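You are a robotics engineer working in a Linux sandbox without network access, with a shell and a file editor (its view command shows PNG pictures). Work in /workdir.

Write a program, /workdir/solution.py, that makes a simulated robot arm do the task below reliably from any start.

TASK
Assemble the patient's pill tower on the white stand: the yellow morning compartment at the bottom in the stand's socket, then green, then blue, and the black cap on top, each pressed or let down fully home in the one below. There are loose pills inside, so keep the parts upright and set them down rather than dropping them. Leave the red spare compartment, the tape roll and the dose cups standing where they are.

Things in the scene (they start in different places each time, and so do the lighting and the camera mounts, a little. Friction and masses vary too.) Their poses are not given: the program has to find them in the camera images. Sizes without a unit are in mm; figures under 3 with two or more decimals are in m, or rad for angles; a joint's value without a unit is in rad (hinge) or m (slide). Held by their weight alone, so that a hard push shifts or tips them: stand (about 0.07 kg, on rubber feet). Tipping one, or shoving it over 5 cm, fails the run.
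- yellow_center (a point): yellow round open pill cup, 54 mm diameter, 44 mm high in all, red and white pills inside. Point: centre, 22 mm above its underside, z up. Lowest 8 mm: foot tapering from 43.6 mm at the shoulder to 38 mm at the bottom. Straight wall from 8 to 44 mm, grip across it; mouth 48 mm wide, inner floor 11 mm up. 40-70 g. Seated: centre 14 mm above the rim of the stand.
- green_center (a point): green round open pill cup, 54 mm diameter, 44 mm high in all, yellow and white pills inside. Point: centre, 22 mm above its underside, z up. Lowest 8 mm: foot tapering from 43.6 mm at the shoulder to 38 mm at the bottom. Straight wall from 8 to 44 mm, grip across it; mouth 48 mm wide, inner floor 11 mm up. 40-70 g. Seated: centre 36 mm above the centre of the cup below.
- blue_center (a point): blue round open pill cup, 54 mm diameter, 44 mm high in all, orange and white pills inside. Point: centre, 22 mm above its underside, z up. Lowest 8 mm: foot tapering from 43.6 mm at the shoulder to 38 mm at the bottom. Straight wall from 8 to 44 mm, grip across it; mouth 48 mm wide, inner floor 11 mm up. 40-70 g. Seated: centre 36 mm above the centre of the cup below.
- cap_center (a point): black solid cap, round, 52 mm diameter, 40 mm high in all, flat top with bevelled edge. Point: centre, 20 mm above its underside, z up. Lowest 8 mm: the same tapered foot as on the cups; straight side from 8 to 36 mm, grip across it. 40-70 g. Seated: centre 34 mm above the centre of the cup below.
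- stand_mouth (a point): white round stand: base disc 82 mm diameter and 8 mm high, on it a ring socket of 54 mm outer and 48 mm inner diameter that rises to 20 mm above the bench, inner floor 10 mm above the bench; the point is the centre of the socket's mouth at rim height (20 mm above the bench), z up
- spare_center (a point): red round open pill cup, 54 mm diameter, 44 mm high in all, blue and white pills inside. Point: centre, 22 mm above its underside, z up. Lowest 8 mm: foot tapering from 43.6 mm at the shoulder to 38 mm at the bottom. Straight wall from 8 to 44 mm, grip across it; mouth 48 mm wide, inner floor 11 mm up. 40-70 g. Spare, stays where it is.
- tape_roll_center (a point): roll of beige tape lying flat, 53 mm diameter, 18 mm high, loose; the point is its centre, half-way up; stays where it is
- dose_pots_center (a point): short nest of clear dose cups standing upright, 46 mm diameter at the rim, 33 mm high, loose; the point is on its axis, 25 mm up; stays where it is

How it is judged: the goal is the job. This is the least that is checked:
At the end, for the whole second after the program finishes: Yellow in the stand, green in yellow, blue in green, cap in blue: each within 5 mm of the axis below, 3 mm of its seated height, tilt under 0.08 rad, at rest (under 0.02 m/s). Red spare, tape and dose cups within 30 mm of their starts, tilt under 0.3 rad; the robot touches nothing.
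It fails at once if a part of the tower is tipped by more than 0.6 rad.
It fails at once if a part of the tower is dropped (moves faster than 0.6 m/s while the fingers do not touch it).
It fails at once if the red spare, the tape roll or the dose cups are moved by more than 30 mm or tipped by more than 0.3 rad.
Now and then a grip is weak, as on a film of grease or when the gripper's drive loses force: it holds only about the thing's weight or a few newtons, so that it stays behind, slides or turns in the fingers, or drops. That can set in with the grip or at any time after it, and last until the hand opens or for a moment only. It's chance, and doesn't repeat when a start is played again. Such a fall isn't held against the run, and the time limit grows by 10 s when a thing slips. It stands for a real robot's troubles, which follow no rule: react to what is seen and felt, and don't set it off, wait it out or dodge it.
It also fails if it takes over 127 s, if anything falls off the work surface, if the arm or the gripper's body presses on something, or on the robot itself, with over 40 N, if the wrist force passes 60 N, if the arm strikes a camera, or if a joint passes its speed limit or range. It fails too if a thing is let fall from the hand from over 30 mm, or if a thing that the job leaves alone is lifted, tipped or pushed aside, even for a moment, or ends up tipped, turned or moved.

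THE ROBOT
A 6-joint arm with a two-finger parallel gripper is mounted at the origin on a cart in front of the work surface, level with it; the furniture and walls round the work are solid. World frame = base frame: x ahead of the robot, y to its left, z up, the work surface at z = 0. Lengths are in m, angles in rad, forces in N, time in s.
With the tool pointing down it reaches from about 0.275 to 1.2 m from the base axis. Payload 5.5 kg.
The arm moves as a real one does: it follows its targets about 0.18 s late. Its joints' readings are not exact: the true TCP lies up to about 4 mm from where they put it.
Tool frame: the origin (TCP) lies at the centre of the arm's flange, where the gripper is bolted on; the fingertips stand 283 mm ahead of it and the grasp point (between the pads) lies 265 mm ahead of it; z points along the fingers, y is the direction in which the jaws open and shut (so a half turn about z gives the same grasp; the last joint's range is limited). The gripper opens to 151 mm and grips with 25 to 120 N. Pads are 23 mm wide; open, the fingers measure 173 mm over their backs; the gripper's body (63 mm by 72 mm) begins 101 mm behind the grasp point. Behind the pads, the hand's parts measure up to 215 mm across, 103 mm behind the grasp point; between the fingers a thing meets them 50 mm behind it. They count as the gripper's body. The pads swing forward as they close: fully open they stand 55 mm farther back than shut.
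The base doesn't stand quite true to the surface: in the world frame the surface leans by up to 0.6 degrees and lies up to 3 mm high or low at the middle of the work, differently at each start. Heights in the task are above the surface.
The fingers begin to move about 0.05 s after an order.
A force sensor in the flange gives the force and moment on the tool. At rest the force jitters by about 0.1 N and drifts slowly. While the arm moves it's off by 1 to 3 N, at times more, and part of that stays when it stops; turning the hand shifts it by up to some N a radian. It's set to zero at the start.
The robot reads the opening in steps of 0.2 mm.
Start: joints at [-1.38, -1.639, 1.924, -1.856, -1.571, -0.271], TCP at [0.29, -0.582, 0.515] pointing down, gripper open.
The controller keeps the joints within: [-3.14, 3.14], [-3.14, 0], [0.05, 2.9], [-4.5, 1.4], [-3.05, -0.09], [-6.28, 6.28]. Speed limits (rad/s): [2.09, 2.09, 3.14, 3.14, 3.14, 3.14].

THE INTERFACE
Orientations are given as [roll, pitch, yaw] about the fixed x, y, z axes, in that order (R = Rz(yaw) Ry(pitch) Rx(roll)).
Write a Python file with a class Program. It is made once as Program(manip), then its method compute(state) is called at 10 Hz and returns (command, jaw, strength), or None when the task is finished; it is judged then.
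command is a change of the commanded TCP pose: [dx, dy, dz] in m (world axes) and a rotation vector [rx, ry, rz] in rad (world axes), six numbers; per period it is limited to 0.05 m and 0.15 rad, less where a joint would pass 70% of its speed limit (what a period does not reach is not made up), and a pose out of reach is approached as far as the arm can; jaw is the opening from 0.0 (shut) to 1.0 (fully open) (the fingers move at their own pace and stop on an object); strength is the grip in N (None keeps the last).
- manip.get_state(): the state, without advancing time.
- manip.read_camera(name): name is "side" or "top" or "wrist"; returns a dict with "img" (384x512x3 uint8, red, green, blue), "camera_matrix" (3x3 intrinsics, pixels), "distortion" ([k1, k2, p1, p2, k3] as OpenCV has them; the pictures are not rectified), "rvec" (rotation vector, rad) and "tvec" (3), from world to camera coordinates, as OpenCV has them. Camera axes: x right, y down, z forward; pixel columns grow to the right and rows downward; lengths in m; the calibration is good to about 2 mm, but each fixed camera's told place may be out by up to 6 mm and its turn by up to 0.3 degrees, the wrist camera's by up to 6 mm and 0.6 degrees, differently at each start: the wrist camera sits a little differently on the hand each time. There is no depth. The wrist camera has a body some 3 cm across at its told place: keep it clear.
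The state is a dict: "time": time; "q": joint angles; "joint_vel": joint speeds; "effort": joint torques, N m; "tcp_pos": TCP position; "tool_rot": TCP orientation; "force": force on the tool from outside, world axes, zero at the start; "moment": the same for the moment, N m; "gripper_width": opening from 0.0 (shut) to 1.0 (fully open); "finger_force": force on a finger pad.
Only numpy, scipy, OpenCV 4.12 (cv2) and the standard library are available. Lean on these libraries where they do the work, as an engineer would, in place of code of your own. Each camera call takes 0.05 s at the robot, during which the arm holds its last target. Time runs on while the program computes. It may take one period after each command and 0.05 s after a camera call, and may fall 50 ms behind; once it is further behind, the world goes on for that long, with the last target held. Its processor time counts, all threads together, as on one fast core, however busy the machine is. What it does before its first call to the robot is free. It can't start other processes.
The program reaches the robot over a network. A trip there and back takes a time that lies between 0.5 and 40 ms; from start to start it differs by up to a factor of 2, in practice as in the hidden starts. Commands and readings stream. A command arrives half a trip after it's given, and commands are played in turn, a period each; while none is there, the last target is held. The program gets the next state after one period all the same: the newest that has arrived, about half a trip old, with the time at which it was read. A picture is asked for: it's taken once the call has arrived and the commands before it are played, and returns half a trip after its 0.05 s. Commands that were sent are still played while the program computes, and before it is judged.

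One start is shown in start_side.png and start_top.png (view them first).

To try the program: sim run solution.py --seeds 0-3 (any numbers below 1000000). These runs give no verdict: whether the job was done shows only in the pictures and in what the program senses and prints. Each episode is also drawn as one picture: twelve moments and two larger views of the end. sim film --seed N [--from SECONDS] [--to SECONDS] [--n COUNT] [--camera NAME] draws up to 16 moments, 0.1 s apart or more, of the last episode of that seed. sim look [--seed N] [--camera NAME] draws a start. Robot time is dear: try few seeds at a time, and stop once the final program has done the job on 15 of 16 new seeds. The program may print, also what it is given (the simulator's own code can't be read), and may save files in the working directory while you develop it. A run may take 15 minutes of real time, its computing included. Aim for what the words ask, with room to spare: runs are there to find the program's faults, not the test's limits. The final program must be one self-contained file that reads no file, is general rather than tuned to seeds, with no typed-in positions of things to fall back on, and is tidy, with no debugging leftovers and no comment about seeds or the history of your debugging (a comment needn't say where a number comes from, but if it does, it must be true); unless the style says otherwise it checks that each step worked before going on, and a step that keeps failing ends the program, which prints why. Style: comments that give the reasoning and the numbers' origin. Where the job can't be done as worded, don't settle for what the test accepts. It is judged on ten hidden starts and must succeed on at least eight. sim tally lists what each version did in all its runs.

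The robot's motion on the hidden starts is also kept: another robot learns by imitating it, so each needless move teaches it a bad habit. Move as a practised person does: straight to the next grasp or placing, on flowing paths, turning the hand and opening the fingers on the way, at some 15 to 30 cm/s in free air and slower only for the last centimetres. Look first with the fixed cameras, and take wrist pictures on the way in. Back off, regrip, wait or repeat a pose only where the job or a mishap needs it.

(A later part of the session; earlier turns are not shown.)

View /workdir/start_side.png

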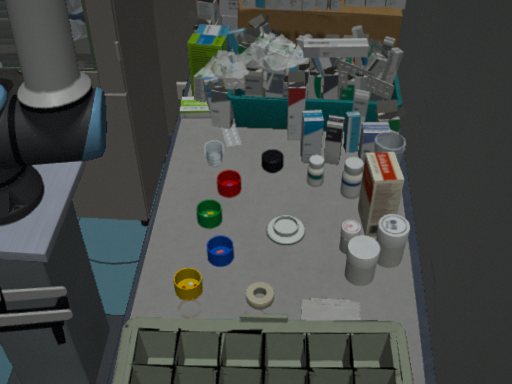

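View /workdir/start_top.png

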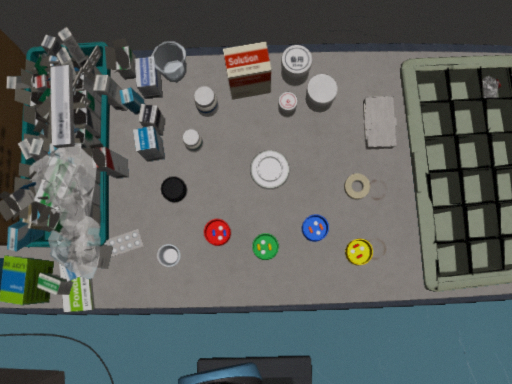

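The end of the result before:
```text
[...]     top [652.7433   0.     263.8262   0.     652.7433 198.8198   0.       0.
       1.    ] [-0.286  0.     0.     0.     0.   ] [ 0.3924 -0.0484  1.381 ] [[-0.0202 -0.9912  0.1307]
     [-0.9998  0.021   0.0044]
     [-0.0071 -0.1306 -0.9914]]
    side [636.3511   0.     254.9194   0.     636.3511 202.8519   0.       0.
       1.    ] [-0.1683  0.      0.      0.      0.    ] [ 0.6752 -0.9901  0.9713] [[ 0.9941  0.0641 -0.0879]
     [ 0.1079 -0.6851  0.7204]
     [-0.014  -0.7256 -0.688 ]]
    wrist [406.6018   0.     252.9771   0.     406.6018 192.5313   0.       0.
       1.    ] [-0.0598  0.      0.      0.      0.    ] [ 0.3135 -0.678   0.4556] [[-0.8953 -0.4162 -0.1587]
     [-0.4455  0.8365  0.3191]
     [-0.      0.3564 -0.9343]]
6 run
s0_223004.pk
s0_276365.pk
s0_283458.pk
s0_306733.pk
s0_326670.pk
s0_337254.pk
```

```bash
cd /workdir; cat > dev/ortho.py <<'E'
import numpy as np, pickle, cv2, glob
from scipy.spatial.transform import Rotation as Ro
ims=[]
for f in sorted(glob.glob('data/s0_*.pk')):
    d=pickle.load(open(f,'rb')); c=d['top']
    xs=np.arange(0.9,0.3,-0.001); ys=np.arange(0.35,-0.4,-0.001)
    X,Y=np.meshgrid(xs,ys,indexing='ij')
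    P=np.stack([X,Y,0*X+0.02],-1).reshape(-1,3)
    uv=cv2.projectPoints(P,np.array(c['rvec']),np.array(c['tvec']),np.array(c['camera_matrix']),np.array(c['distortion']))[0].reshape(*X.shape,2).astype('f4')
    im=cv2.remap(c['img'],uv[...,0],uv[...,1],cv2.INTER_CUBIC)
    for x in np.arange(.3,.9,.1):
        cv2.putText(im,'%.1f'%x,(0,int((0.9-x)*1000)),0,.5,(255,0,255))
    for y in np.arange(-.3,.35,.1):
        cv2.putText(im,'|%.1f'%y,(int((0.35-y)*1000),590),0,.5,(255,0,255))
    ims.append(im[:600,:750])
cv2.imwrite('pics/o.png',np.vstack([np.hstack(ims[i:i+2]) for i in (0,2,4)])[...,::-1])
c=d['wrist'];st=d['st'];R=cv2.Rodrigues(np.array(c['rvec']))[0];Rt=Ro.from_euler('xyz',st['tool_rot']).as_matrix()
print(Rt.T@(-R.T@c['tvec']-st['tcp_pos']),Rt.T@R.T)
E
python3 dev/ortho.py
```

View /workdir/pics/o.png

```text
[0.09662326 0.02143879 0.05964912] [[-9.51011769e-05 -9.34314886e-01 -3.56448714e-01]
 [ 9.99999995e-01 -7.49882030e-05 -7.02445575e-05]
 [ 3.89010872e-05 -3.56448719e-01  9.34314888e-01]]
```

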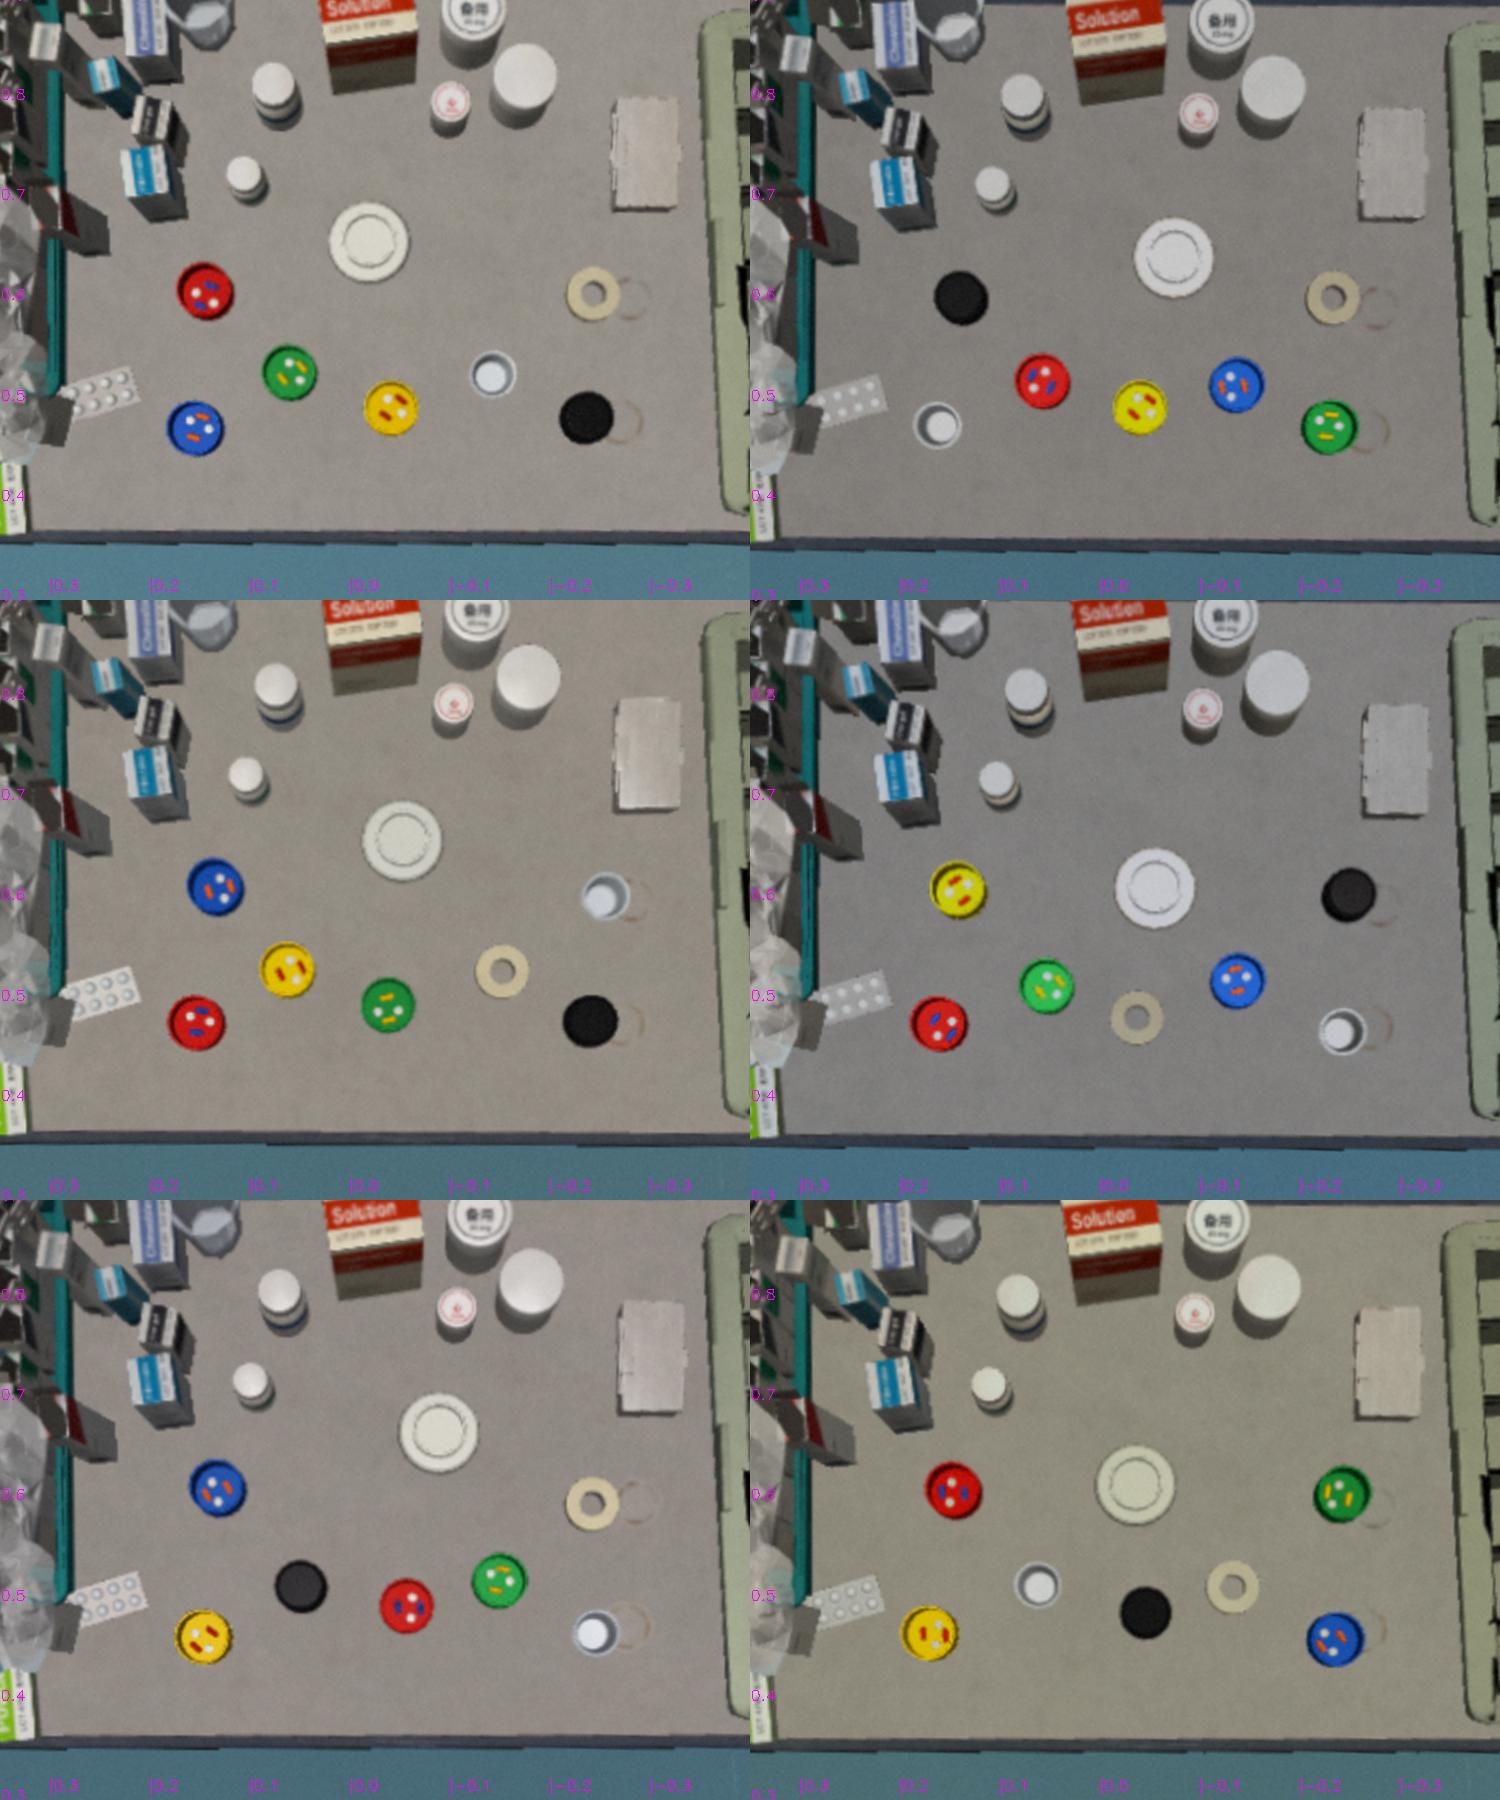

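```bash
cd /workdir; cat > dev/probe1.py <<'E'
import numpy as np, pickle, cv2
from scipy.spatial.transform import Rotation as Ro
def ortho(c,z):
    xs=np.arange(0.38,0.72,0.002); ys=np.arange(-0.3,0.24,0.002)
    X,Y=np.meshgrid(xs,ys,indexing='ij')
    P=np.stack([X,Y,0*X+z],-1).reshape(-1,3)
    uv=cv2.projectPoints(P,np.array(c['rvec']),np.array(c['tvec']),np.array(c['camera_matrix']),np.array(c['distortion']))[0].reshape(*X.shape,2).astype('f4')
    return cv2.remap(c['img'],uv[...,0],uv[...,1],cv2.INTER_LINEAR),X,Y
def find(c,name):
    im,X,Y=ortho(c,0.008 if name=='s' else 0.026); r,g,b=np.moveaxis(im.astype('f4'),-1,0)
    m={'y':np.minimum(r,g)-b>60,'g':g-np.maximum(r,b)>30,'b':b-np.maximum(r,g)>40,'k':im.max(-1)<60,'s':g>np.median(g)*1.25}[name]
    R=20.5 if name=='s' else 13.5
    yy,xx=np.mgrid[-30:31,-30:31];d=np.hypot(xx,yy);k=(d<R)*1.-((d>=R)&(d<R+4))
    s=cv2.filter2D(m.astype('f4'),-1,k);i=np.unravel_index(s.argmax(),s.shape)
    return np.array([X[i],Y[i]])
class Program:
    def __init__(s, m): s.m=m; s.g=s.run(); s.log=[]; s.pics=[]; s.jaw=1.
    def compute(s, st):
        s.st=st
        try: c=next(s.g)
        except StopIteration:
            pickle.dump((s.log,s.pics),open(f'/workdir/data/p1_{s.id}.pk','wb')); return None
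        s.log.append((st,s.p.copy(),s.jaw)); return c,s.jaw,40.
    def pic(s,tag,n='wrist'):
        c=s.m.read_camera(n); s.pics.append((tag,n,c,s.m.get_state())); return c
    def go(s,p,yaw,T,tag=None):
        p=np.array(p,float);p0=s.p.copy();y0=s.yaw;n=int(T*10)
        for i in range(1,n+1):
            u=i/n;u=u*u*(3-2*u);q=p0+(p-p0)*u;y=y0+(yaw-y0)*u
            c=[*(q-s.p),0,0,y-s.yaw];s.p=q;s.yaw=y
            yield c
            if tag and i%3==0: s.pic(tag)
    def wait(s,n):
        for i in range(n): yield [0]*6
    def run(s):
        s.p=np.array(s.st['tcp_pos'])-[0,0,.265]; s.yaw=s.st['tool_rot'][2]
        t=s.pic('start','top');s.pic('start','side');s.pic('start');s.id=int(abs(t["tvec"][0])*1e7)
        S=find(t,'s')
        for k,name in enumerate('yk'):
            P=find(t,name);print(name,P,S)
            s.jaw=0.58
            yield from s.go([*P,0.11],0,3 if k==0 else 1.5,'in'+name)
            yield from s.wait(5); s.pic('above'+name)
            yield from s.go([*P,0.03],0,1,'down'+name)
            yield from s.wait(5); s.pic('at'+name)
            s.jaw=0
            yield from s.wait(12); s.pic('grip'+name)
            yield from s.go([*P,0.11],0,.8,'up'+name)
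            yield from s.go([*S,0.11],0,1.2,'carry'+name)
            yield from s.wait(5); s.pic('over'+name);s.pic('over'+name,'side');s.pic('over'+name,'top')
            yield from s.go([*S,0.065],0,.8,'low'+name)
            yield from s.wait(5); s.pic('lowend'+name)
            yield from s.go([*S,0.11],0,.6)
            yield from s.go([*P,0.11],0,1.2)
            yield from s.go([*P,0.033],0,.8)
            yield from s.wait(4); f0=s.st['force'][2]
            for i in range(25):
                yield from s.go(s.p-[0,0,.0004],0,.1)
                if s.st['force'][2]-f0>8: break
            yield from s.wait(5)
            s.jaw=.58
            yield from s.wait(8)
            yield from s.go([*P,0.11],0,.8)
E
sim run dev/probe1.py --seeds 0-1; ls pics data
```

```text
seed 0: ran (34.57 s)
  peaks (forces smoothed over 0.04 s; joint_speed as a share of its limit): {'wrist_N': 22.91, 'joint_speed': 0.32}
  printed:
    y [0.53  0.062] [ 0.66  -0.052]
    k [ 0.48  -0.238] [ 0.66  -0.052]
seed 1: ran (34.58 s)
  peaks (forces smoothed over 0.04 s; joint_speed as a share of its limit): {'wrist_N': 24.79, 'joint_speed': 0.4}
  printed:
    y [0.466 0.17 ] [ 0.614 -0.036]
    k [ 0.486 -0.046] [ 0.614 -0.036]
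seed 0 drawn, picture: /workdir/pics/film_8_0.png
seed 1 drawn, picture: /workdir/pics/film_8_1.png
2 run
data:
p1_283458.pk
p1_337254.pk
s0_223004.pk
s0_276365.pk
s0_283458.pk
s0_306733.pk
s0_326670.pk
s0_337254.pk

pics:
film_8_0.png
film_8_1.png
look_1.png
look_2.png
look_3.png
look_4.png
o.png
```

```bash
cd /workdir; cat > dev/v1.py <<'E'
import numpy as np, pickle, cv2,sys
np.set_printoptions(precision=4,suppress=True,linewidth=200)
log,pics=pickle.load(open('data/p1_283458.pk','rb'))
print([p[0] for p in pics])
sel=[p for p in pics if p[0] in('abovey','aty','gripy','overy','lowendy','abovek','atk','gripk','overk','lowendk') and p[1]=='wrist']
sel+=[[p for p in pics if p[0]=='iny'][i] for i in (6,8)]
cv2.imwrite('pics/o.png',np.vstack([np.hstack([p[2]['img'] for p in sel[i:i+3]]) for i in (0,3,6,9)])[...,::-1])
for st,p,j in log[:175]: print('%.2f'%st['time'],p,np.array(st['tcp_pos'])-[0,0,.265]-p,j,'%.1f'%(st['gripper_width']*151),'%.1f'%st['finger_force'],np.round(st['force'],2),np.round(st['moment'],3))
E
python3 dev/v1.py
```

View /workdir/pics/o.png

View /workdir/pics/film_8_0.png

```text
['start', 'start', 'start', 'iny', 'iny', 'iny', 'iny', 'iny', 'iny', 'iny', 'iny', 'iny', 'iny', 'abovey', 'downy', 'downy', 'downy', 'aty', 'gripy', 'upy', 'upy', 'carryy', 'carryy', 'carryy', 'carryy', 'overy', 'overy', 'overy', 'lowy', 'lowy', 'lowendy', 'ink', 'ink', 'ink', 'ink', 'ink', 'abovek', 'downk', 'downk', 'downk', 'atk', 'gripk', 'upk', 'upk', 'carryk', 'carryk', 'carryk', 'carryk', 'overk', 'overk', 'overk', 'lowk', 'lowk', 'lowendk']
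0.00 [ 0.2904 -0.5798  0.2497] [-0.0008 -0.0021  0.0005] 0.58 151.1 0.0 [0. 0. 0.] [-0. -0.  0.]
0.25 [ 0.2927 -0.5737  0.2484] [-0.003  -0.0081  0.0018] 0.58 146.5 0.0 [-0.2  -0.52  0.02] [-0.041  0.022 -0.004]
0.35 [ 0.2963 -0.5639  0.2463] [-0.0062 -0.0166  0.0036] 0.58 134.6 0.0 [-0.44 -0.16  0.54] [-0.112  0.055 -0.005]
0.45 [ 0.3013 -0.5506  0.2434] [-0.0096 -0.0259  0.0057] 0.58 118.8 0.0 [-0.39 -1.06  0.46] [-0.136  0.068  0.001]
0.61 [ 0.3074 -0.5342  0.2398] [-0.0119 -0.0321  0.007 ] 0.58 88.7 0.0 [-0.99 -0.92  0.12] [-0.15   0.066 -0.009]
0.71 [ 0.3146 -0.515   0.2356] [-0.0157 -0.0423  0.0092] 0.58 87.6 0.0 [-2.25 -1.36  0.26] [-0.142  0.096 -0.001]
0.81 [ 0.3228 -0.4931  0.2309] [-0.0187 -0.0507  0.0111] 0.58 87.6 0.0 [-2.06 -1.45 -0.04] [-0.135  0.077 -0.001]
0.96 [ 0.3318 -0.469   0.2256] [-0.0193 -0.0524  0.0115] 0.58 87.6 0.0 [-2.42 -1.35 -0.09] [-0.136  0.105  0.005]
1.06 [ 0.3415 -0.4428  0.2199] [-0.0229 -0.0621  0.0137] 0.58 87.6 0.0 [-2.2  -0.32  0.02] [-0.169  0.116  0.003]
1.16 [ 0.3519 -0.415   0.2138] [-0.0252 -0.0688  0.0151] 0.58 87.6 0.0 [-1.76 -0.72  0.14] [-0.108  0.104  0.002]
1.31 [ 0.3629 -0.3857  0.2075] [-0.0243 -0.0662  0.0145] 0.58 87.6 0.0 [-4.46 -0.18 -0.38] [-0.131  0.157  0.008]
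1.41 [ 0.3742 -0.3553  0.2008] [-0.0274 -0.0751  0.0166] 0.58 87.6 0.0 [-3.07  0.3  -0.52] [-0.154  0.157  0.011]
1.51 [ 0.3859 -0.324   0.194 ] [-0.0291 -0.0802  0.0176] 0.58 87.6 0.0 [-2.18 -0.11 -0.65] [-0.092  0.128  0.016]
1.66 [ 0.3978 -0.2921  0.1871] [-0.027  -0.074   0.0162] 0.58 87.6 0.0 [-3.69 -0.66  0.49] [-0.123  0.21   0.023]
1.76 [ 0.4098 -0.26    0.1801] [-0.0296 -0.0816  0.0179] 0.58 87.6 0.0 [-4.65 -0.62 -1.16] [-0.16   0.204  0.02 ]
1.86 [ 0.4218 -0.2278  0.1731] [-0.0305 -0.0847  0.0185] 0.58 87.6 0.0 [-3.59 -2.06 -0.39] [-0.066  0.171  0.025]
2.01 [ 0.4337 -0.196   0.1662] [-0.0274 -0.0758  0.0165] 0.58 87.6 0.0 [-5.11 -1.76  0.18] [-0.129  0.258  0.035]
2.11 [ 0.4454 -0.1647  0.1593] [-0.0294 -0.0815  0.0178] 0.58 87.6 0.0 [-5.77 -1.02  0.18] [-0.15   0.23   0.028]
2.21 [ 0.4567 -0.1342  0.1527] [-0.0296 -0.0825  0.018 ] 0.58 87.6 0.0 [-8.51 -1.18  0.07] [-0.063  0.234  0.046]
2.36 [ 0.4677 -0.1049  0.1463] [-0.0258 -0.0715  0.0155] 0.58 87.6 0.0 [-7.58 -1.11 -0.68] [-0.126  0.287  0.039]
2.46 [ 0.4781 -0.0771  0.1403] [-0.0269 -0.0749  0.0163] 0.58 87.6 0.0 [-7.13 -1.83 -0.7 ] [-0.148  0.26   0.043]
2.56 [ 0.4878 -0.0509  0.1346] [-0.0264 -0.0736  0.016 ] 0.58 87.6 0.0 [-7.2  -1.66  0.68] [-0.063  0.231  0.048]
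2.71 [ 0.4968 -0.0268  0.1293] [-0.0221 -0.0611  0.0132] 0.58 87.6 0.0 [-7.98 -1.55 -1.14] [-0.11   0.285  0.05 ]
2.81 [ 0.505  -0.005   0.1246] [-0.0222 -0.0615  0.0134] 0.58 87.6 0.0 [-7.71 -2.66 -0.58] [-0.144  0.279  0.054]
2.91 [0.5122 0.0143 0.1204] [-0.0207 -0.0577  0.0126] 0.58 87.6 0.0 [-7.3  -3.28 -0.4 ] [-0.057  0.24   0.051]
3.07 [0.5183 0.0307 0.1168] [-0.0159 -0.0436  0.0094] 0.58 87.6 0.0 [-8.41 -2.51  0.05] [-0.121  0.28   0.065]
3.17 [0.5233 0.044  0.1139] [-0.015  -0.0412  0.009 ] 0.58 87.6 0.0 [-9.13 -2.94 -1.  ] [-0.11   0.271  0.064]
3.27 [0.5269 0.0538 0.1118] [-0.0126 -0.0347  0.0076] 0.58 87.6 0.0 [-8.38 -2.81  0.73] [-0.043  0.268  0.068]
3.42 [0.5292 0.0599 0.1105] [-0.0079 -0.0217  0.0047] 0.58 87.6 0.0 [-9.8  -3.31 -0.02] [-0.071  0.29   0.076]
3.52 [0.53  0.062 0.11 ] [-0.0054 -0.0147  0.0032] 0.58 87.6 0.0 [-8.82 -2.65 -0.9 ] [-0.053  0.278  0.075]
3.62 [0.53  0.062 0.11 ] [-0.0026 -0.0073  0.0016] 0.58 87.6 0.0 [-9.34 -3.53 -1.28] [-0.036  0.262  0.07 ]
3.77 [0.53  0.062 0.11 ] [-0.0006 -0.0016  0.0004] 0.58 87.6 0.0 [-9.1  -3.43 -0.27] [-0.059  0.286  0.077]
3.87 [0.53  0.062 0.11 ] [-0.0002 -0.0005  0.0001] 0.58 87.6 0.0 [-9.26 -3.86 -0.37] [-0.104  0.294  0.084]
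3.97 [0.53  0.062 0.11 ] [-0.     -0.0002  0.    ] 0.58 87.6 0.0 [-9.47 -3.78 -0.3 ] [-0.12   0.302  0.081]
4.07 [0.53  0.062 0.11 ] [-0. -0.  0.] 0.58 87.6 0.0 [-9.47 -3.4   0.41] [-0.113  0.302  0.083]
4.17 [0.53   0.062  0.1078] [ 0.     -0.      0.0022] 0.58 87.6 0.0 [-9.74 -3.66 -0.13] [-0.117  0.303  0.08 ]
4.32 [0.53   0.062  0.1017] [ 0.     -0.      0.0082] 0.58 87.6 0.0 [-9.42 -3.23  0.05] [-0.115  0.298  0.085]
4.42 [0.53   0.062  0.0927] [ 0.0001 -0.      0.0159] 0.58 87.6 0.0 [-9.69 -3.05  0.3 ] [-0.108  0.306  0.08 ]
4.52 [0.53   0.062  0.0818] [ 0.0001 -0.      0.0228] 0.58 87.6 0.0 [-9.26 -3.48  0.53] [-0.111  0.299  0.077]
4.67 [0.53  0.062 0.07 ] [ 0.     -0.      0.0253] 0.58 87.6 0.0 [-9.37 -3.97 -0.12] [-0.097  0.314  0.088]
4.77 [0.53   0.062  0.0582] [ 0.0002 -0.      0.0295] 0.58 87.6 0.0 [-9.86 -4.29  0.63] [-0.107  0.29   0.078]
4.87 [0.53   0.062  0.0473] [ 0.0002 -0.      0.03  ] 0.58 87.6 0.0 [-9.08 -3.94  0.55] [-0.118  0.3    0.079]
5.02 [0.53   0.062  0.0383] [ 0.0001 -0.      0.024 ] 0.58 87.6 0.0 [-9.04 -3.7   0.11] [-0.099  0.315  0.083]
5.12 [0.53   0.062  0.0322] [ 0.0001 -0.      0.0214] 0.58 87.6 0.0 [-9.95 -3.38 -0.07] [-0.115  0.289  0.077]
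5.22 [0.53  0.062 0.03 ] [ 0.0001 -0.      0.0146] 0.58 87.6 0.0 [-8.48 -4.08  0.42] [-0.103  0.289  0.078]
5.38 [0.53  0.062 0.03 ] [-0.     -0.      0.0048] 0.58 87.6 0.0 [-9.29 -2.73 -0.03] [-0.093  0.299  0.08 ]
5.47 [0.53  0.062 0.03 ] [-0.     -0.      0.0019] 0.58 87.6 0.0 [-9.31 -3.43  0.02] [-0.106  0.292  0.082]
5.58 [0.53  0.062 0.03 ] [-0.      0.      0.0006] 0.58 87.6 0.0 [-8.99 -3.33 -0.36] [-0.107  0.283  0.08 ]
5.67 [0.53  0.062 0.03 ] [ 0.     -0.      0.0002] 0.58 87.6 0.0 [-8.72 -3.39  0.2 ] [-0.105  0.291  0.082]
5.78 [0.53  0.062 0.03 ] [ 0.     -0.      0.0001] 0.58 87.6 0.0 [-9.03 -3.5   0.48] [-0.111  0.298  0.074]
5.88 [0.53  0.062 0.03 ] [ 0. -0.  0.] 0 87.6 0.0 [-9.15 -3.61  0.17] [-0.106  0.288  0.069]
6.03 [0.53  0.062 0.03 ] [ 0. -0.  0.] 0 81.2 0.0 [-8.92 -3.28 -0.11] [-0.114  0.281  0.078]
6.12 [0.53  0.062 0.03 ] [ 0. -0.  0.] 0 65.4 0.0 [-9.   -3.37 -0.15] [-0.114  0.278  0.077]
6.22 [0.53  0.062 0.03 ] [ 0.0002 -0.      0.0004] 0 53.2 40.8 [-10.21  -3.31   6.95] [0.198 0.953 0.071]
6.33 [0.53  0.062 0.03 ] [ 0.0002 -0.      0.0004] 0 53.2 40.8 [-10.27  -3.6    7.04] [0.084 0.855 0.069]
6.42 [0.53  0.062 0.03 ] [ 0.0002 -0.      0.0004] 0 53.2 40.8 [-10.39  -3.31   6.58] [0.079 0.853 0.082]
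6.53 [0.53  0.062 0.03 ] [ 0.0002 -0.      0.0004] 0 53.2 40.8 [-10.4   -3.17   6.66] [0.077 0.845 0.071]
6.62 [0.53  0.062 0.03 ] [ 0.0002 -0.      0.0004] 0 53.2 40.8 [-10.61  -3.21   7.03] [0.077 0.857 0.077]
6.72 [0.53  0.062 0.03 ] [ 0.0002 -0.      0.0004] 0 53.2 40.8 [-9.99 -3.38  7.12] [0.08  0.847 0.072]
6.83 [0.53  0.062 0.03 ] [ 0.0002 -0.      0.0004] 0 53.2 40.8 [-10.08  -3.09   7.06] [0.081 0.854 0.069]
6.92 [0.53  0.062 0.03 ] [ 0.0002 -0.      0.0004] 0 53.2 40.8 [-10.32  -2.93   6.7 ] [0.079 0.85  0.073]
7.03 [0.53  0.062 0.03 ] [ 0.0002 -0.      0.0004] 0 53.2 40.8 [-10.1   -3.14   6.72] [0.077 0.856 0.078]
7.12 [0.53   0.062  0.0334] [ 0.0002 -0.0001 -0.003 ] 0 53.2 40.8 [-10.37  -3.62   6.85] [0.079 0.851 0.076]
7.28 [0.53   0.062  0.0425] [ 0.0002 -0.     -0.012 ] 0 53.2 41.8 [-8.48 -3.69 -1.33] [-0.136  0.217  0.073]
7.38 [0.53   0.062  0.0553] [-0.0001  0.     -0.0231] 0 53.2 41.8 [-8.42 -3.42 -1.96] [-0.114  0.303  0.072]
7.47 [0.53  0.062 0.07 ] [-0.0001 -0.     -0.032 ] 0 53.2 41.8 [-8.91 -2.93 -2.27] [-0.117  0.275  0.071]
7.62 [0.53   0.062  0.0847] [ 0.0001 -0.     -0.0333] 0 53.2 41.8 [-9.29 -2.94 -3.01] [-0.107  0.268  0.08 ]
7.72 [0.53   0.062  0.0975] [ 0.0001 -0.     -0.0356] 0 53.2 41.8 [-9.87 -2.72 -2.65] [-0.117  0.3    0.075]
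7.83 [0.53   0.062  0.1066] [ 0.0002 -0.     -0.0314] 0 53.2 41.8 [-9.05 -2.81 -1.63] [-0.109  0.292  0.08 ]
7.97 [0.53  0.062 0.11 ] [ 0.0002 -0.     -0.0175] 0 53.2 41.8 [-9.72 -3.68 -1.12] [-0.118  0.282  0.08 ]
8.07 [0.5326 0.0598 0.11  ] [-0.0024  0.0022 -0.0095] 0 53.2 41.8 [-8.71 -2.24 -0.98] [-0.104  0.287  0.077]
8.18 [0.5396 0.0536 0.11  ] [-0.0094  0.0082 -0.0037] 0 53.2 41.8 [-9.69 -2.65 -0.46] [-0.068  0.349  0.084]
8.28 [0.5503 0.0442 0.11  ] [-0.0186  0.0163 -0.0012] 0 53.2 41.8 [-9.84 -2.49 -0.81] [0.007 0.43  0.072]
8.38 [0.5637 0.0324 0.11  ] [-0.0273  0.024  -0.0004] 0 53.2 41.8 [-10.53  -3.18  -1.4 ] [0.008 0.456 0.086]
8.53 [0.5789 0.0191 0.11  ] [-0.0317  0.0279 -0.    ] 0 53.2 41.8 [-10.56  -1.83  -1.4 ] [-0.001  0.44   0.084]
8.62 [0.595 0.005 0.11 ] [-0.0382  0.0337  0.    ] 0 53.2 41.8 [-10.3   -3.9   -1.75] [0.009 0.446 0.082]
8.72 [ 0.6111 -0.0091  0.11  ] [-0.0413  0.0365  0.0001] 0 53.2 41.8 [-8.7  -2.55 -0.02] [-0.035  0.368  0.084]
8.88 [ 0.6263 -0.0224  0.11  ] [-0.0369  0.0326  0.0001] 0 53.2 41.8 [-10.21  -2.79  -2.2 ] [-0.041  0.379  0.089]
8.97 [ 0.6397 -0.0342  0.11  ] [-0.0376  0.0333  0.0001] 0 53.2 41.8 [-9.6  -4.18  0.14] [-0.056  0.352  0.082]
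9.07 [ 0.6504 -0.0436  0.11  ] [-0.034   0.0301  0.0002] 0 53.2 41.8 [-9.49 -3.88 -0.36] [-0.129  0.278  0.082]
9.23 [ 0.6574 -0.0498  0.11  ] [-0.0224  0.0198  0.0001] 0 53.2 41.8 [-9.83 -2.86 -1.38] [-0.105  0.31   0.085]
9.33 [ 0.66  -0.052  0.11 ] [-0.0161  0.0142  0.    ] 0 53.2 41.8 [-8.52 -3.09 -1.41] [-0.125  0.252  0.077]
9.43 [ 0.66  -0.052  0.11 ] [-0.0082  0.0072  0.0001] 0 53.2 41.8 [-8.98 -3.37 -0.27] [-0.203  0.188  0.09 ]
9.58 [ 0.66  -0.052  0.11 ] [-0.0018  0.0016 -0.    ] 0 53.2 41.8 [-9.18 -3.52 -0.66] [-0.174  0.238  0.088]
9.68 [ 0.66  -0.052  0.11 ] [-0.0006  0.0005 -0.0001] 0 53.2 41.8 [-9.23 -3.75 -0.75] [-0.146  0.281  0.082]
9.78 [ 0.66  -0.052  0.11 ] [-0.0002  0.0002 -0.0001] 0 53.2 41.8 [-9.54 -3.75 -0.99] [-0.128  0.289  0.077]
9.88 [ 0.66  -0.052  0.11 ] [-0.0001  0.     -0.0001] 0 53.2 41.8 [-9.38 -3.81 -0.98] [-0.124  0.296  0.078]
9.98 [ 0.66   -0.052   0.1081] [-0.      0.      0.0019] 0 53.2 41.8 [-9.43 -3.53 -0.7 ] [-0.128  0.293  0.079]
10.23 [ 0.66  -0.052  0.103] [0.     0.     0.0069] 0 53.2 41.8 [-9.63 -3.61 -0.29] [-0.119  0.3    0.078]
10.33 [ 0.66   -0.052   0.0958] [0.    0.    0.013] 0 53.2 41.8 [-9.03 -3.5  -0.28] [-0.115  0.29   0.076]
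10.43 [ 0.66   -0.052   0.0875] [ 0.    -0.     0.018] 0 53.2 41.8 [-8.82 -3.25 -0.23] [-0.106  0.283  0.079]
10.58 [ 0.66   -0.052   0.0792] [-0.     -0.      0.0186] 0 53.2 41.8 [-9.13 -3.41  0.26] [-0.1    0.296  0.081]
10.68 [ 0.66  -0.052  0.072] [ 0.0001 -0.      0.0199] 0 53.2 41.8 [-8.32 -3.37  0.73] [-0.105  0.274  0.077]
10.78 [ 0.66   -0.052   0.0669] [ 0.0001 -0.      0.0176] 0 53.2 41.8 [-9.97 -3.98 -0.17] [-0.102  0.289  0.079]
10.93 [ 0.66  -0.052  0.065] [-0.      0.      0.0097] 0 53.2 41.8 [-8.98 -3.78 -1.53] [-0.104  0.306  0.078]
11.03 [ 0.66  -0.052  0.065] [-0.      0.      0.0052] 0 53.2 41.8 [-9.   -3.74 -0.78] [-0.106  0.287  0.071]
11.13 [ 0.66  -0.052  0.065] [-0.     0.     0.002] 0 53.2 41.8 [-9.4  -4.03 -1.09] [-0.112  0.301  0.081]
11.23 [ 0.66  -0.052  0.065] [-0.      0.      0.0006] 0 53.2 41.8 [-9.33 -2.99 -1.08] [-0.122  0.306  0.076]
11.33 [ 0.66  -0.052  0.065] [-0.      0.      0.0001] 0 53.2 41.8 [-9.79 -3.5  -1.05] [-0.114  0.297  0.081]
11.43 [ 0.66  -0.052  0.065] [-0.  0. -0.] 0 53.2 41.8 [-9.58 -2.93 -0.85] [-0.119  0.303  0.079]
11.53 [ 0.66   -0.052   0.0683] [-0.      0.     -0.0034] 0 53.2 41.8 [-9.91 -3.48 -0.42] [-0.107  0.315  0.082]
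11.69 [ 0.66   -0.052   0.0767] [-0.      0.     -0.0116] 0 53.2 41.8 [-9.88 -3.53 -0.94] [-0.11   0.309  0.082]
11.79 [ 0.66   -0.052   0.0875] [-0.0001  0.     -0.0205] 0 53.2 41.8 [-8.97 -3.44 -2.38] [-0.11   0.289  0.076]
11.89 [ 0.66   -0.052   0.0983] [-0.0001  0.     -0.0259] 0 53.2 41.8 [-8.16 -4.25 -2.45] [-0.12   0.277  0.077]
11.99 [ 0.66   -0.052   0.1067] [ 0.      0.     -0.0256] 0 53.2 41.8 [-8.92 -3.29 -1.75] [-0.117  0.292  0.074]
12.09 [ 0.66  -0.052  0.11 ] [ 0.0001 -0.     -0.0189] 0 53.2 41.8 [-8.31 -2.99 -0.95] [-0.106  0.286  0.073]
12.19 [ 0.6574 -0.0498  0.11  ] [ 0.0027 -0.0023 -0.0097] 0 53.2 41.8 [-9.   -3.6  -0.85] [-0.116  0.286  0.071]
12.29 [ 0.6504 -0.0436  0.11  ] [ 0.0096 -0.0083 -0.0037] 0 53.2 41.8 [-9.18 -3.07 -0.66] [-0.141  0.239  0.082]
12.39 [ 0.6397 -0.0342  0.11  ] [ 0.0187 -0.0163 -0.0011] 0 53.2 41.8 [-8.78 -3.73 -1.02] [-0.228  0.173  0.081]
12.49 [ 0.6263 -0.0224  0.11  ] [ 0.0274 -0.024  -0.0003] 0 53.2 41.8 [-7.88 -3.13 -0.45] [-0.238  0.116  0.069]
12.59 [ 0.6111 -0.0091  0.11  ] [ 0.0344 -0.0301 -0.0001] 0 53.2 41.8 [-8.55 -3.28 -0.96] [-0.219  0.161  0.073]
12.69 [0.595 0.005 0.11 ] [ 0.0393 -0.0343  0.    ] 0 53.2 41.8 [-8.85 -4.22 -0.94] [-0.185  0.188  0.072]
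12.79 [0.5789 0.0191 0.11  ] [ 0.0418 -0.0364  0.0001] 0 53.2 41.8 [-9.14 -3.21 -1.28] [-0.174  0.214  0.069]
12.89 [0.5637 0.0324 0.11  ] [ 0.0418 -0.0364  0.0002] 0 53.2 41.8 [-9.26 -4.23 -1.13] [-0.147  0.259  0.071]
12.99 [0.5503 0.0442 0.11  ] [ 0.0395 -0.0343  0.0002] 0 53.2 41.8 [-9.09 -4.54 -0.71] [-0.107  0.296  0.078]
13.09 [0.5396 0.0536 0.11  ] [ 0.0347 -0.0301  0.0002] 0 53.2 41.8 [-8.72 -2.87 -1.31] [-0.085  0.335  0.077]
13.19 [0.5326 0.0598 0.11  ] [ 0.0275 -0.0238  0.0002] 0 53.2 41.8 [-8.94 -2.78 -0.42] [-0.049  0.35   0.072]
13.29 [0.53  0.062 0.11 ] [ 0.0179 -0.0155  0.0001] 0 53.2 41.8 [-9.28 -3.15 -1.55] [-0.034  0.392  0.074]
13.39 [0.53   0.062  0.1067] [ 0.0088 -0.0075  0.0034] 0 53.2 41.8 [-9.03 -2.95 -0.72] [0.008 0.428 0.075]
13.49 [0.53  0.062 0.098] [ 0.0033 -0.0028  0.0119] 0 53.2 41.8 [-10.42  -2.55  -0.58] [-0.002  0.415  0.079]
13.59 [0.53   0.062  0.0856] [ 0.0011 -0.0009  0.0222] 0 53.2 41.8 [-8.79 -3.43 -0.2 ] [-0.07   0.316  0.077]
13.69 [0.53   0.062  0.0715] [ 0.0004 -0.0003  0.0307] 0 53.2 41.8 [-8.71 -2.64  0.68] [-0.083  0.293  0.071]
13.79 [0.53   0.062  0.0574] [ 0.0003 -0.0001  0.0352] 0 53.2 41.8 [-9.96 -4.2   0.84] [-0.095  0.292  0.081]
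13.89 [0.53  0.062 0.045] [ 0.0002 -0.0001  0.0351] 0 53.2 41.8 [-9.28 -3.13 -0.53] [-0.085  0.291  0.079]
13.99 [0.53   0.062  0.0363] [ 0.0002 -0.0001  0.0304] 0 53.2 41.8 [-9.84 -2.98  0.84] [-0.091  0.29   0.081]
14.09 [0.53  0.062 0.033] [ 0.0002 -0.      0.0208] 0 53.2 41.8 [-10.13  -3.06  -0.21] [-0.113  0.299  0.078]
14.19 [0.53  0.062 0.033] [ 0.0001 -0.      0.0103] 0 53.2 41.8 [-9.25 -3.62 -1.33] [-0.11   0.287  0.076]
14.29 [0.53  0.062 0.033] [-0.0001 -0.      0.0039] 0 53.2 41.8 [-8.98 -2.8  -1.27] [-0.108  0.286  0.073]
14.39 [0.53  0.062 0.033] [-0.0001 -0.      0.0011] 0 53.2 41.8 [-9.1  -3.51 -0.86] [-0.114  0.28   0.075]
14.49 [0.53  0.062 0.033] [-0.     -0.      0.0003] 0 53.2 41.8 [-8.92 -3.46 -0.58] [-0.112  0.284  0.079]
14.59 [0.53   0.062  0.0326] [-0.      0.      0.0005] 0 53.2 41.8 [-9.13 -3.32 -0.75] [-0.12   0.288  0.075]
14.69 [0.53   0.062  0.0322] [-0.     -0.      0.0008] 0 53.2 41.8 [-9.21 -3.57 -0.52] [-0.117  0.284  0.074]
14.79 [0.53   0.062  0.0318] [-0.      0.      0.0009] 0 53.2 41.8 [-9.2  -3.7  -0.54] [-0.114  0.288  0.076]
14.89 [0.53   0.062  0.0314] [-0.    -0.     0.001] 0 53.2 41.8 [-9.17 -3.66 -0.11] [-0.11   0.284  0.08 ]
14.99 [0.53  0.062 0.031] [-0.    -0.     0.001] 0 53.2 41.8 [-8.79 -3.41 -0.49] [-0.115  0.286  0.071]
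15.09 [0.53   0.062  0.0306] [-0.    -0.     0.001] 0 53.2 41.8 [-9.43 -3.34 -0.13] [-0.107  0.292  0.078]
15.19 [0.53   0.062  0.0302] [-0.     0.     0.001] 0 53.2 41.8 [-9.13 -3.19 -0.2 ] [-0.113  0.289  0.075]
15.29 [0.53   0.062  0.0298] [-0.     0.     0.001] 0 53.2 41.8 [-9.35 -3.21 -0.4 ] [-0.12   0.285  0.084]
15.39 [0.53   0.062  0.0294] [-0.     0.     0.001] 0 53.2 42.2 [-11.11  -3.61   4.91] [-0.004  0.997  0.079]
15.49 [0.53   0.062  0.0294] [ 0.0001 -0.      0.001 ] 0 53.2 42.7 [-13.66  -3.    12.41] [0.2   1.976 0.093]
15.59 [0.53   0.062  0.0294] [ 0.0003 -0.      0.0009] 0 53.2 43.3 [-15.64  -2.9   19.02] [0.356 2.757 0.091]
15.69 [0.53   0.062  0.0294] [ 0.0004 -0.0001  0.0009] 0 53.2 43.4 [-15.82  -2.62  20.34] [0.414 2.96  0.078]
15.79 [0.53   0.062  0.0294] [ 0.0004 -0.0001  0.0009] 0 53.2 43.4 [-15.45  -2.24  20.83] [0.426 3.013 0.089]
15.89 [0.53   0.062  0.0294] [ 0.0004 -0.0001  0.0009] 0 53.2 43.4 [-15.72  -2.48  21.15] [0.433 3.059 0.089]
15.99 [0.53   0.062  0.0294] [ 0.0004 -0.0001  0.0009] 0.58 53.2 43.5 [-16.14  -2.44  21.34] [0.434 3.087 0.084]
16.09 [0.53   0.062  0.0294] [ 0.0002 -0.      0.0005] 0.58 59.4 0.0 [-9.04 -2.96  0.13] [-0.091  0.321  0.078]
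16.19 [0.53   0.062  0.0294] [ 0.     -0.      0.0001] 0.58 75.4 0.0 [-8.72 -3.09  0.01] [-0.103  0.306  0.081]
16.29 [0.53   0.062  0.0294] [ 0. -0.  0.] 0.58 87.4 0.0 [-9.22 -3.22 -0.03] [-0.109  0.278  0.076]
16.39 [0.53   0.062  0.0294] [ 0. -0.  0.] 0.58 87.6 0.0 [-9.21 -3.21  0.21] [-0.108  0.301  0.072]
16.49 [0.53   0.062  0.0294] [ 0. -0.  0.] 0.58 87.6 0.0 [-9.15 -3.42  0.07] [-0.102  0.292  0.074]
16.59 [0.53   0.062  0.0294] [0. 0. 0.] 0.58 87.6 0.0 [-9.24 -3.41 -0.14] [-0.106  0.289  0.074]
16.69 [0.53   0.062  0.0294] [ 0. -0.  0.] 0.58 87.6 0.0 [-9.33 -2.9  -0.09] [-0.109  0.293  0.077]
16.79 [0.53   0.062  0.0329] [ 0.     -0.     -0.0034] 0.58 87.6 0.0 [-9.31 -3.49 -0.36] [-0.104  0.296  0.078]
16.89 [0.53  0.062 0.042] [-0.     -0.     -0.0124] 0.58 87.6 0.0 [-8.72 -3.58 -0.47] [-0.11   0.294  0.076]
16.99 [0.53   0.062  0.0549] [-0.0001  0.     -0.0233] 0.58 87.6 0.0 [-8.91 -3.88 -0.98] [-0.123  0.291  0.075]
17.09 [0.53   0.062  0.0697] [-0.     -0.     -0.0322] 0.58 87.6 0.0 [-8.9  -3.39 -0.42] [-0.099  0.295  0.074]
17.19 [0.53   0.062  0.0845] [ 0.    -0.    -0.037] 0.58 87.6 0.0 [-8.77 -3.4  -1.32] [-0.098  0.292  0.071]
17.29 [0.53   0.062  0.0974] [ 0.0002 -0.     -0.037 ] 0.58 87.6 0.0 [-9.56 -3.43 -1.01] [-0.115  0.292  0.08 ]
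17.39 [0.53   0.062  0.1065] [ 0.0003 -0.0001 -0.032 ] 0.58 87.6 0.0 [-8.66 -3.66 -0.68] [-0.119  0.278  0.075]
17.49 [0.53  0.062 0.11 ] [ 0.0003 -0.0001 -0.0219] 0.58 87.6 0.0 [-8.72 -3.29 -1.12] [-0.14   0.285  0.072]
17.59 [0.5294 0.0582 0.11  ] [ 0.0009  0.0038 -0.0109] 0.58 87.6 0.0 [-9.48 -2.43 -0.55] [-0.11   0.304  0.088]
17.69 [0.5276 0.0474 0.11  ] [ 0.0026  0.0143 -0.0041] 0.58 87.6 0.0 [-9.65 -2.29  0.05] [-0.02   0.29   0.076]
17.79 [0.5248 0.0308 0.11  ] [ 0.0049  0.0286 -0.0012] 0.58 87.6 0.0 [-9.15 -1.99  0.09] [0.086 0.27  0.081]
17.89 [0.5212 0.0094 0.11  ] [ 0.0072  0.0429 -0.0003] 0.58 87.6 0.0 [-8.14 -0.37 -0.41] [0.097 0.24  0.077]
18.04 [ 0.517  -0.0158  0.11  ] [ 0.0087  0.0513 -0.    ] 0.58 87.6 0.0 [-8.68 -1.56  0.12] [0.12  0.238 0.074]
18.14 [ 0.5124 -0.0436  0.11  ] [0.0109 0.0638 0.    ] 0.58 87.6 0.0 [-10.41  -2.09   0.06] [0.107 0.265 0.076]
18.24 [ 0.5075 -0.073   0.11  ] [0.0124 0.072  0.    ] 0.58 87.6 0.0 [-10.57  -3.33  -1.32] [0.045 0.298 0.083]
18.39 [ 0.5025 -0.103   0.11  ] [0.012  0.0688 0.0001] 0.58 87.6 0.0 [-8.67 -1.71  0.86] [0.051 0.275 0.076]
18.49 [ 0.4976 -0.1324  0.11  ] [0.0132 0.0755 0.    ] 0.58 87.6 0.0 [-9.14 -1.86 -0.21] [0.066 0.282 0.078]
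18.59 [ 0.493  -0.1602  0.11  ] [0.0135 0.0762 0.    ] 0.58 87.6 0.0 [-10.36  -1.79   0.54] [-0.056  0.289  0.076]
18.74 [ 0.4888 -0.1854  0.11  ] [0.0113 0.0638 0.0001] 0.58 87.6 0.0 [-9.21 -2.82  1.12] [-0.022  0.301  0.081]
18.84 [ 0.4852 -0.2068  0.11  ] [0.0111 0.0627 0.    ] 0.58 87.6 0.0 [-9.79 -1.37 -0.83] [-0.048  0.289  0.075]
18.94 [ 0.4824 -0.2234  0.11  ] [ 0.0098  0.055  -0.    ] 0.58 87.6 0.0 [-8.6  -2.75 -0.3 ] [-0.166  0.305  0.077]
19.09 [ 0.4806 -0.2342  0.11  ] [0.0064 0.0361 0.0001] 0.58 87.6 0.0 [-9.48 -3.77 -1.01] [-0.14   0.304  0.068]
19.19 [ 0.48  -0.238  0.11 ] [0.0045 0.0252 0.    ] 0.58 87.6 0.0 [-10.41  -2.91   0.12] [-0.172  0.331  0.082]
```

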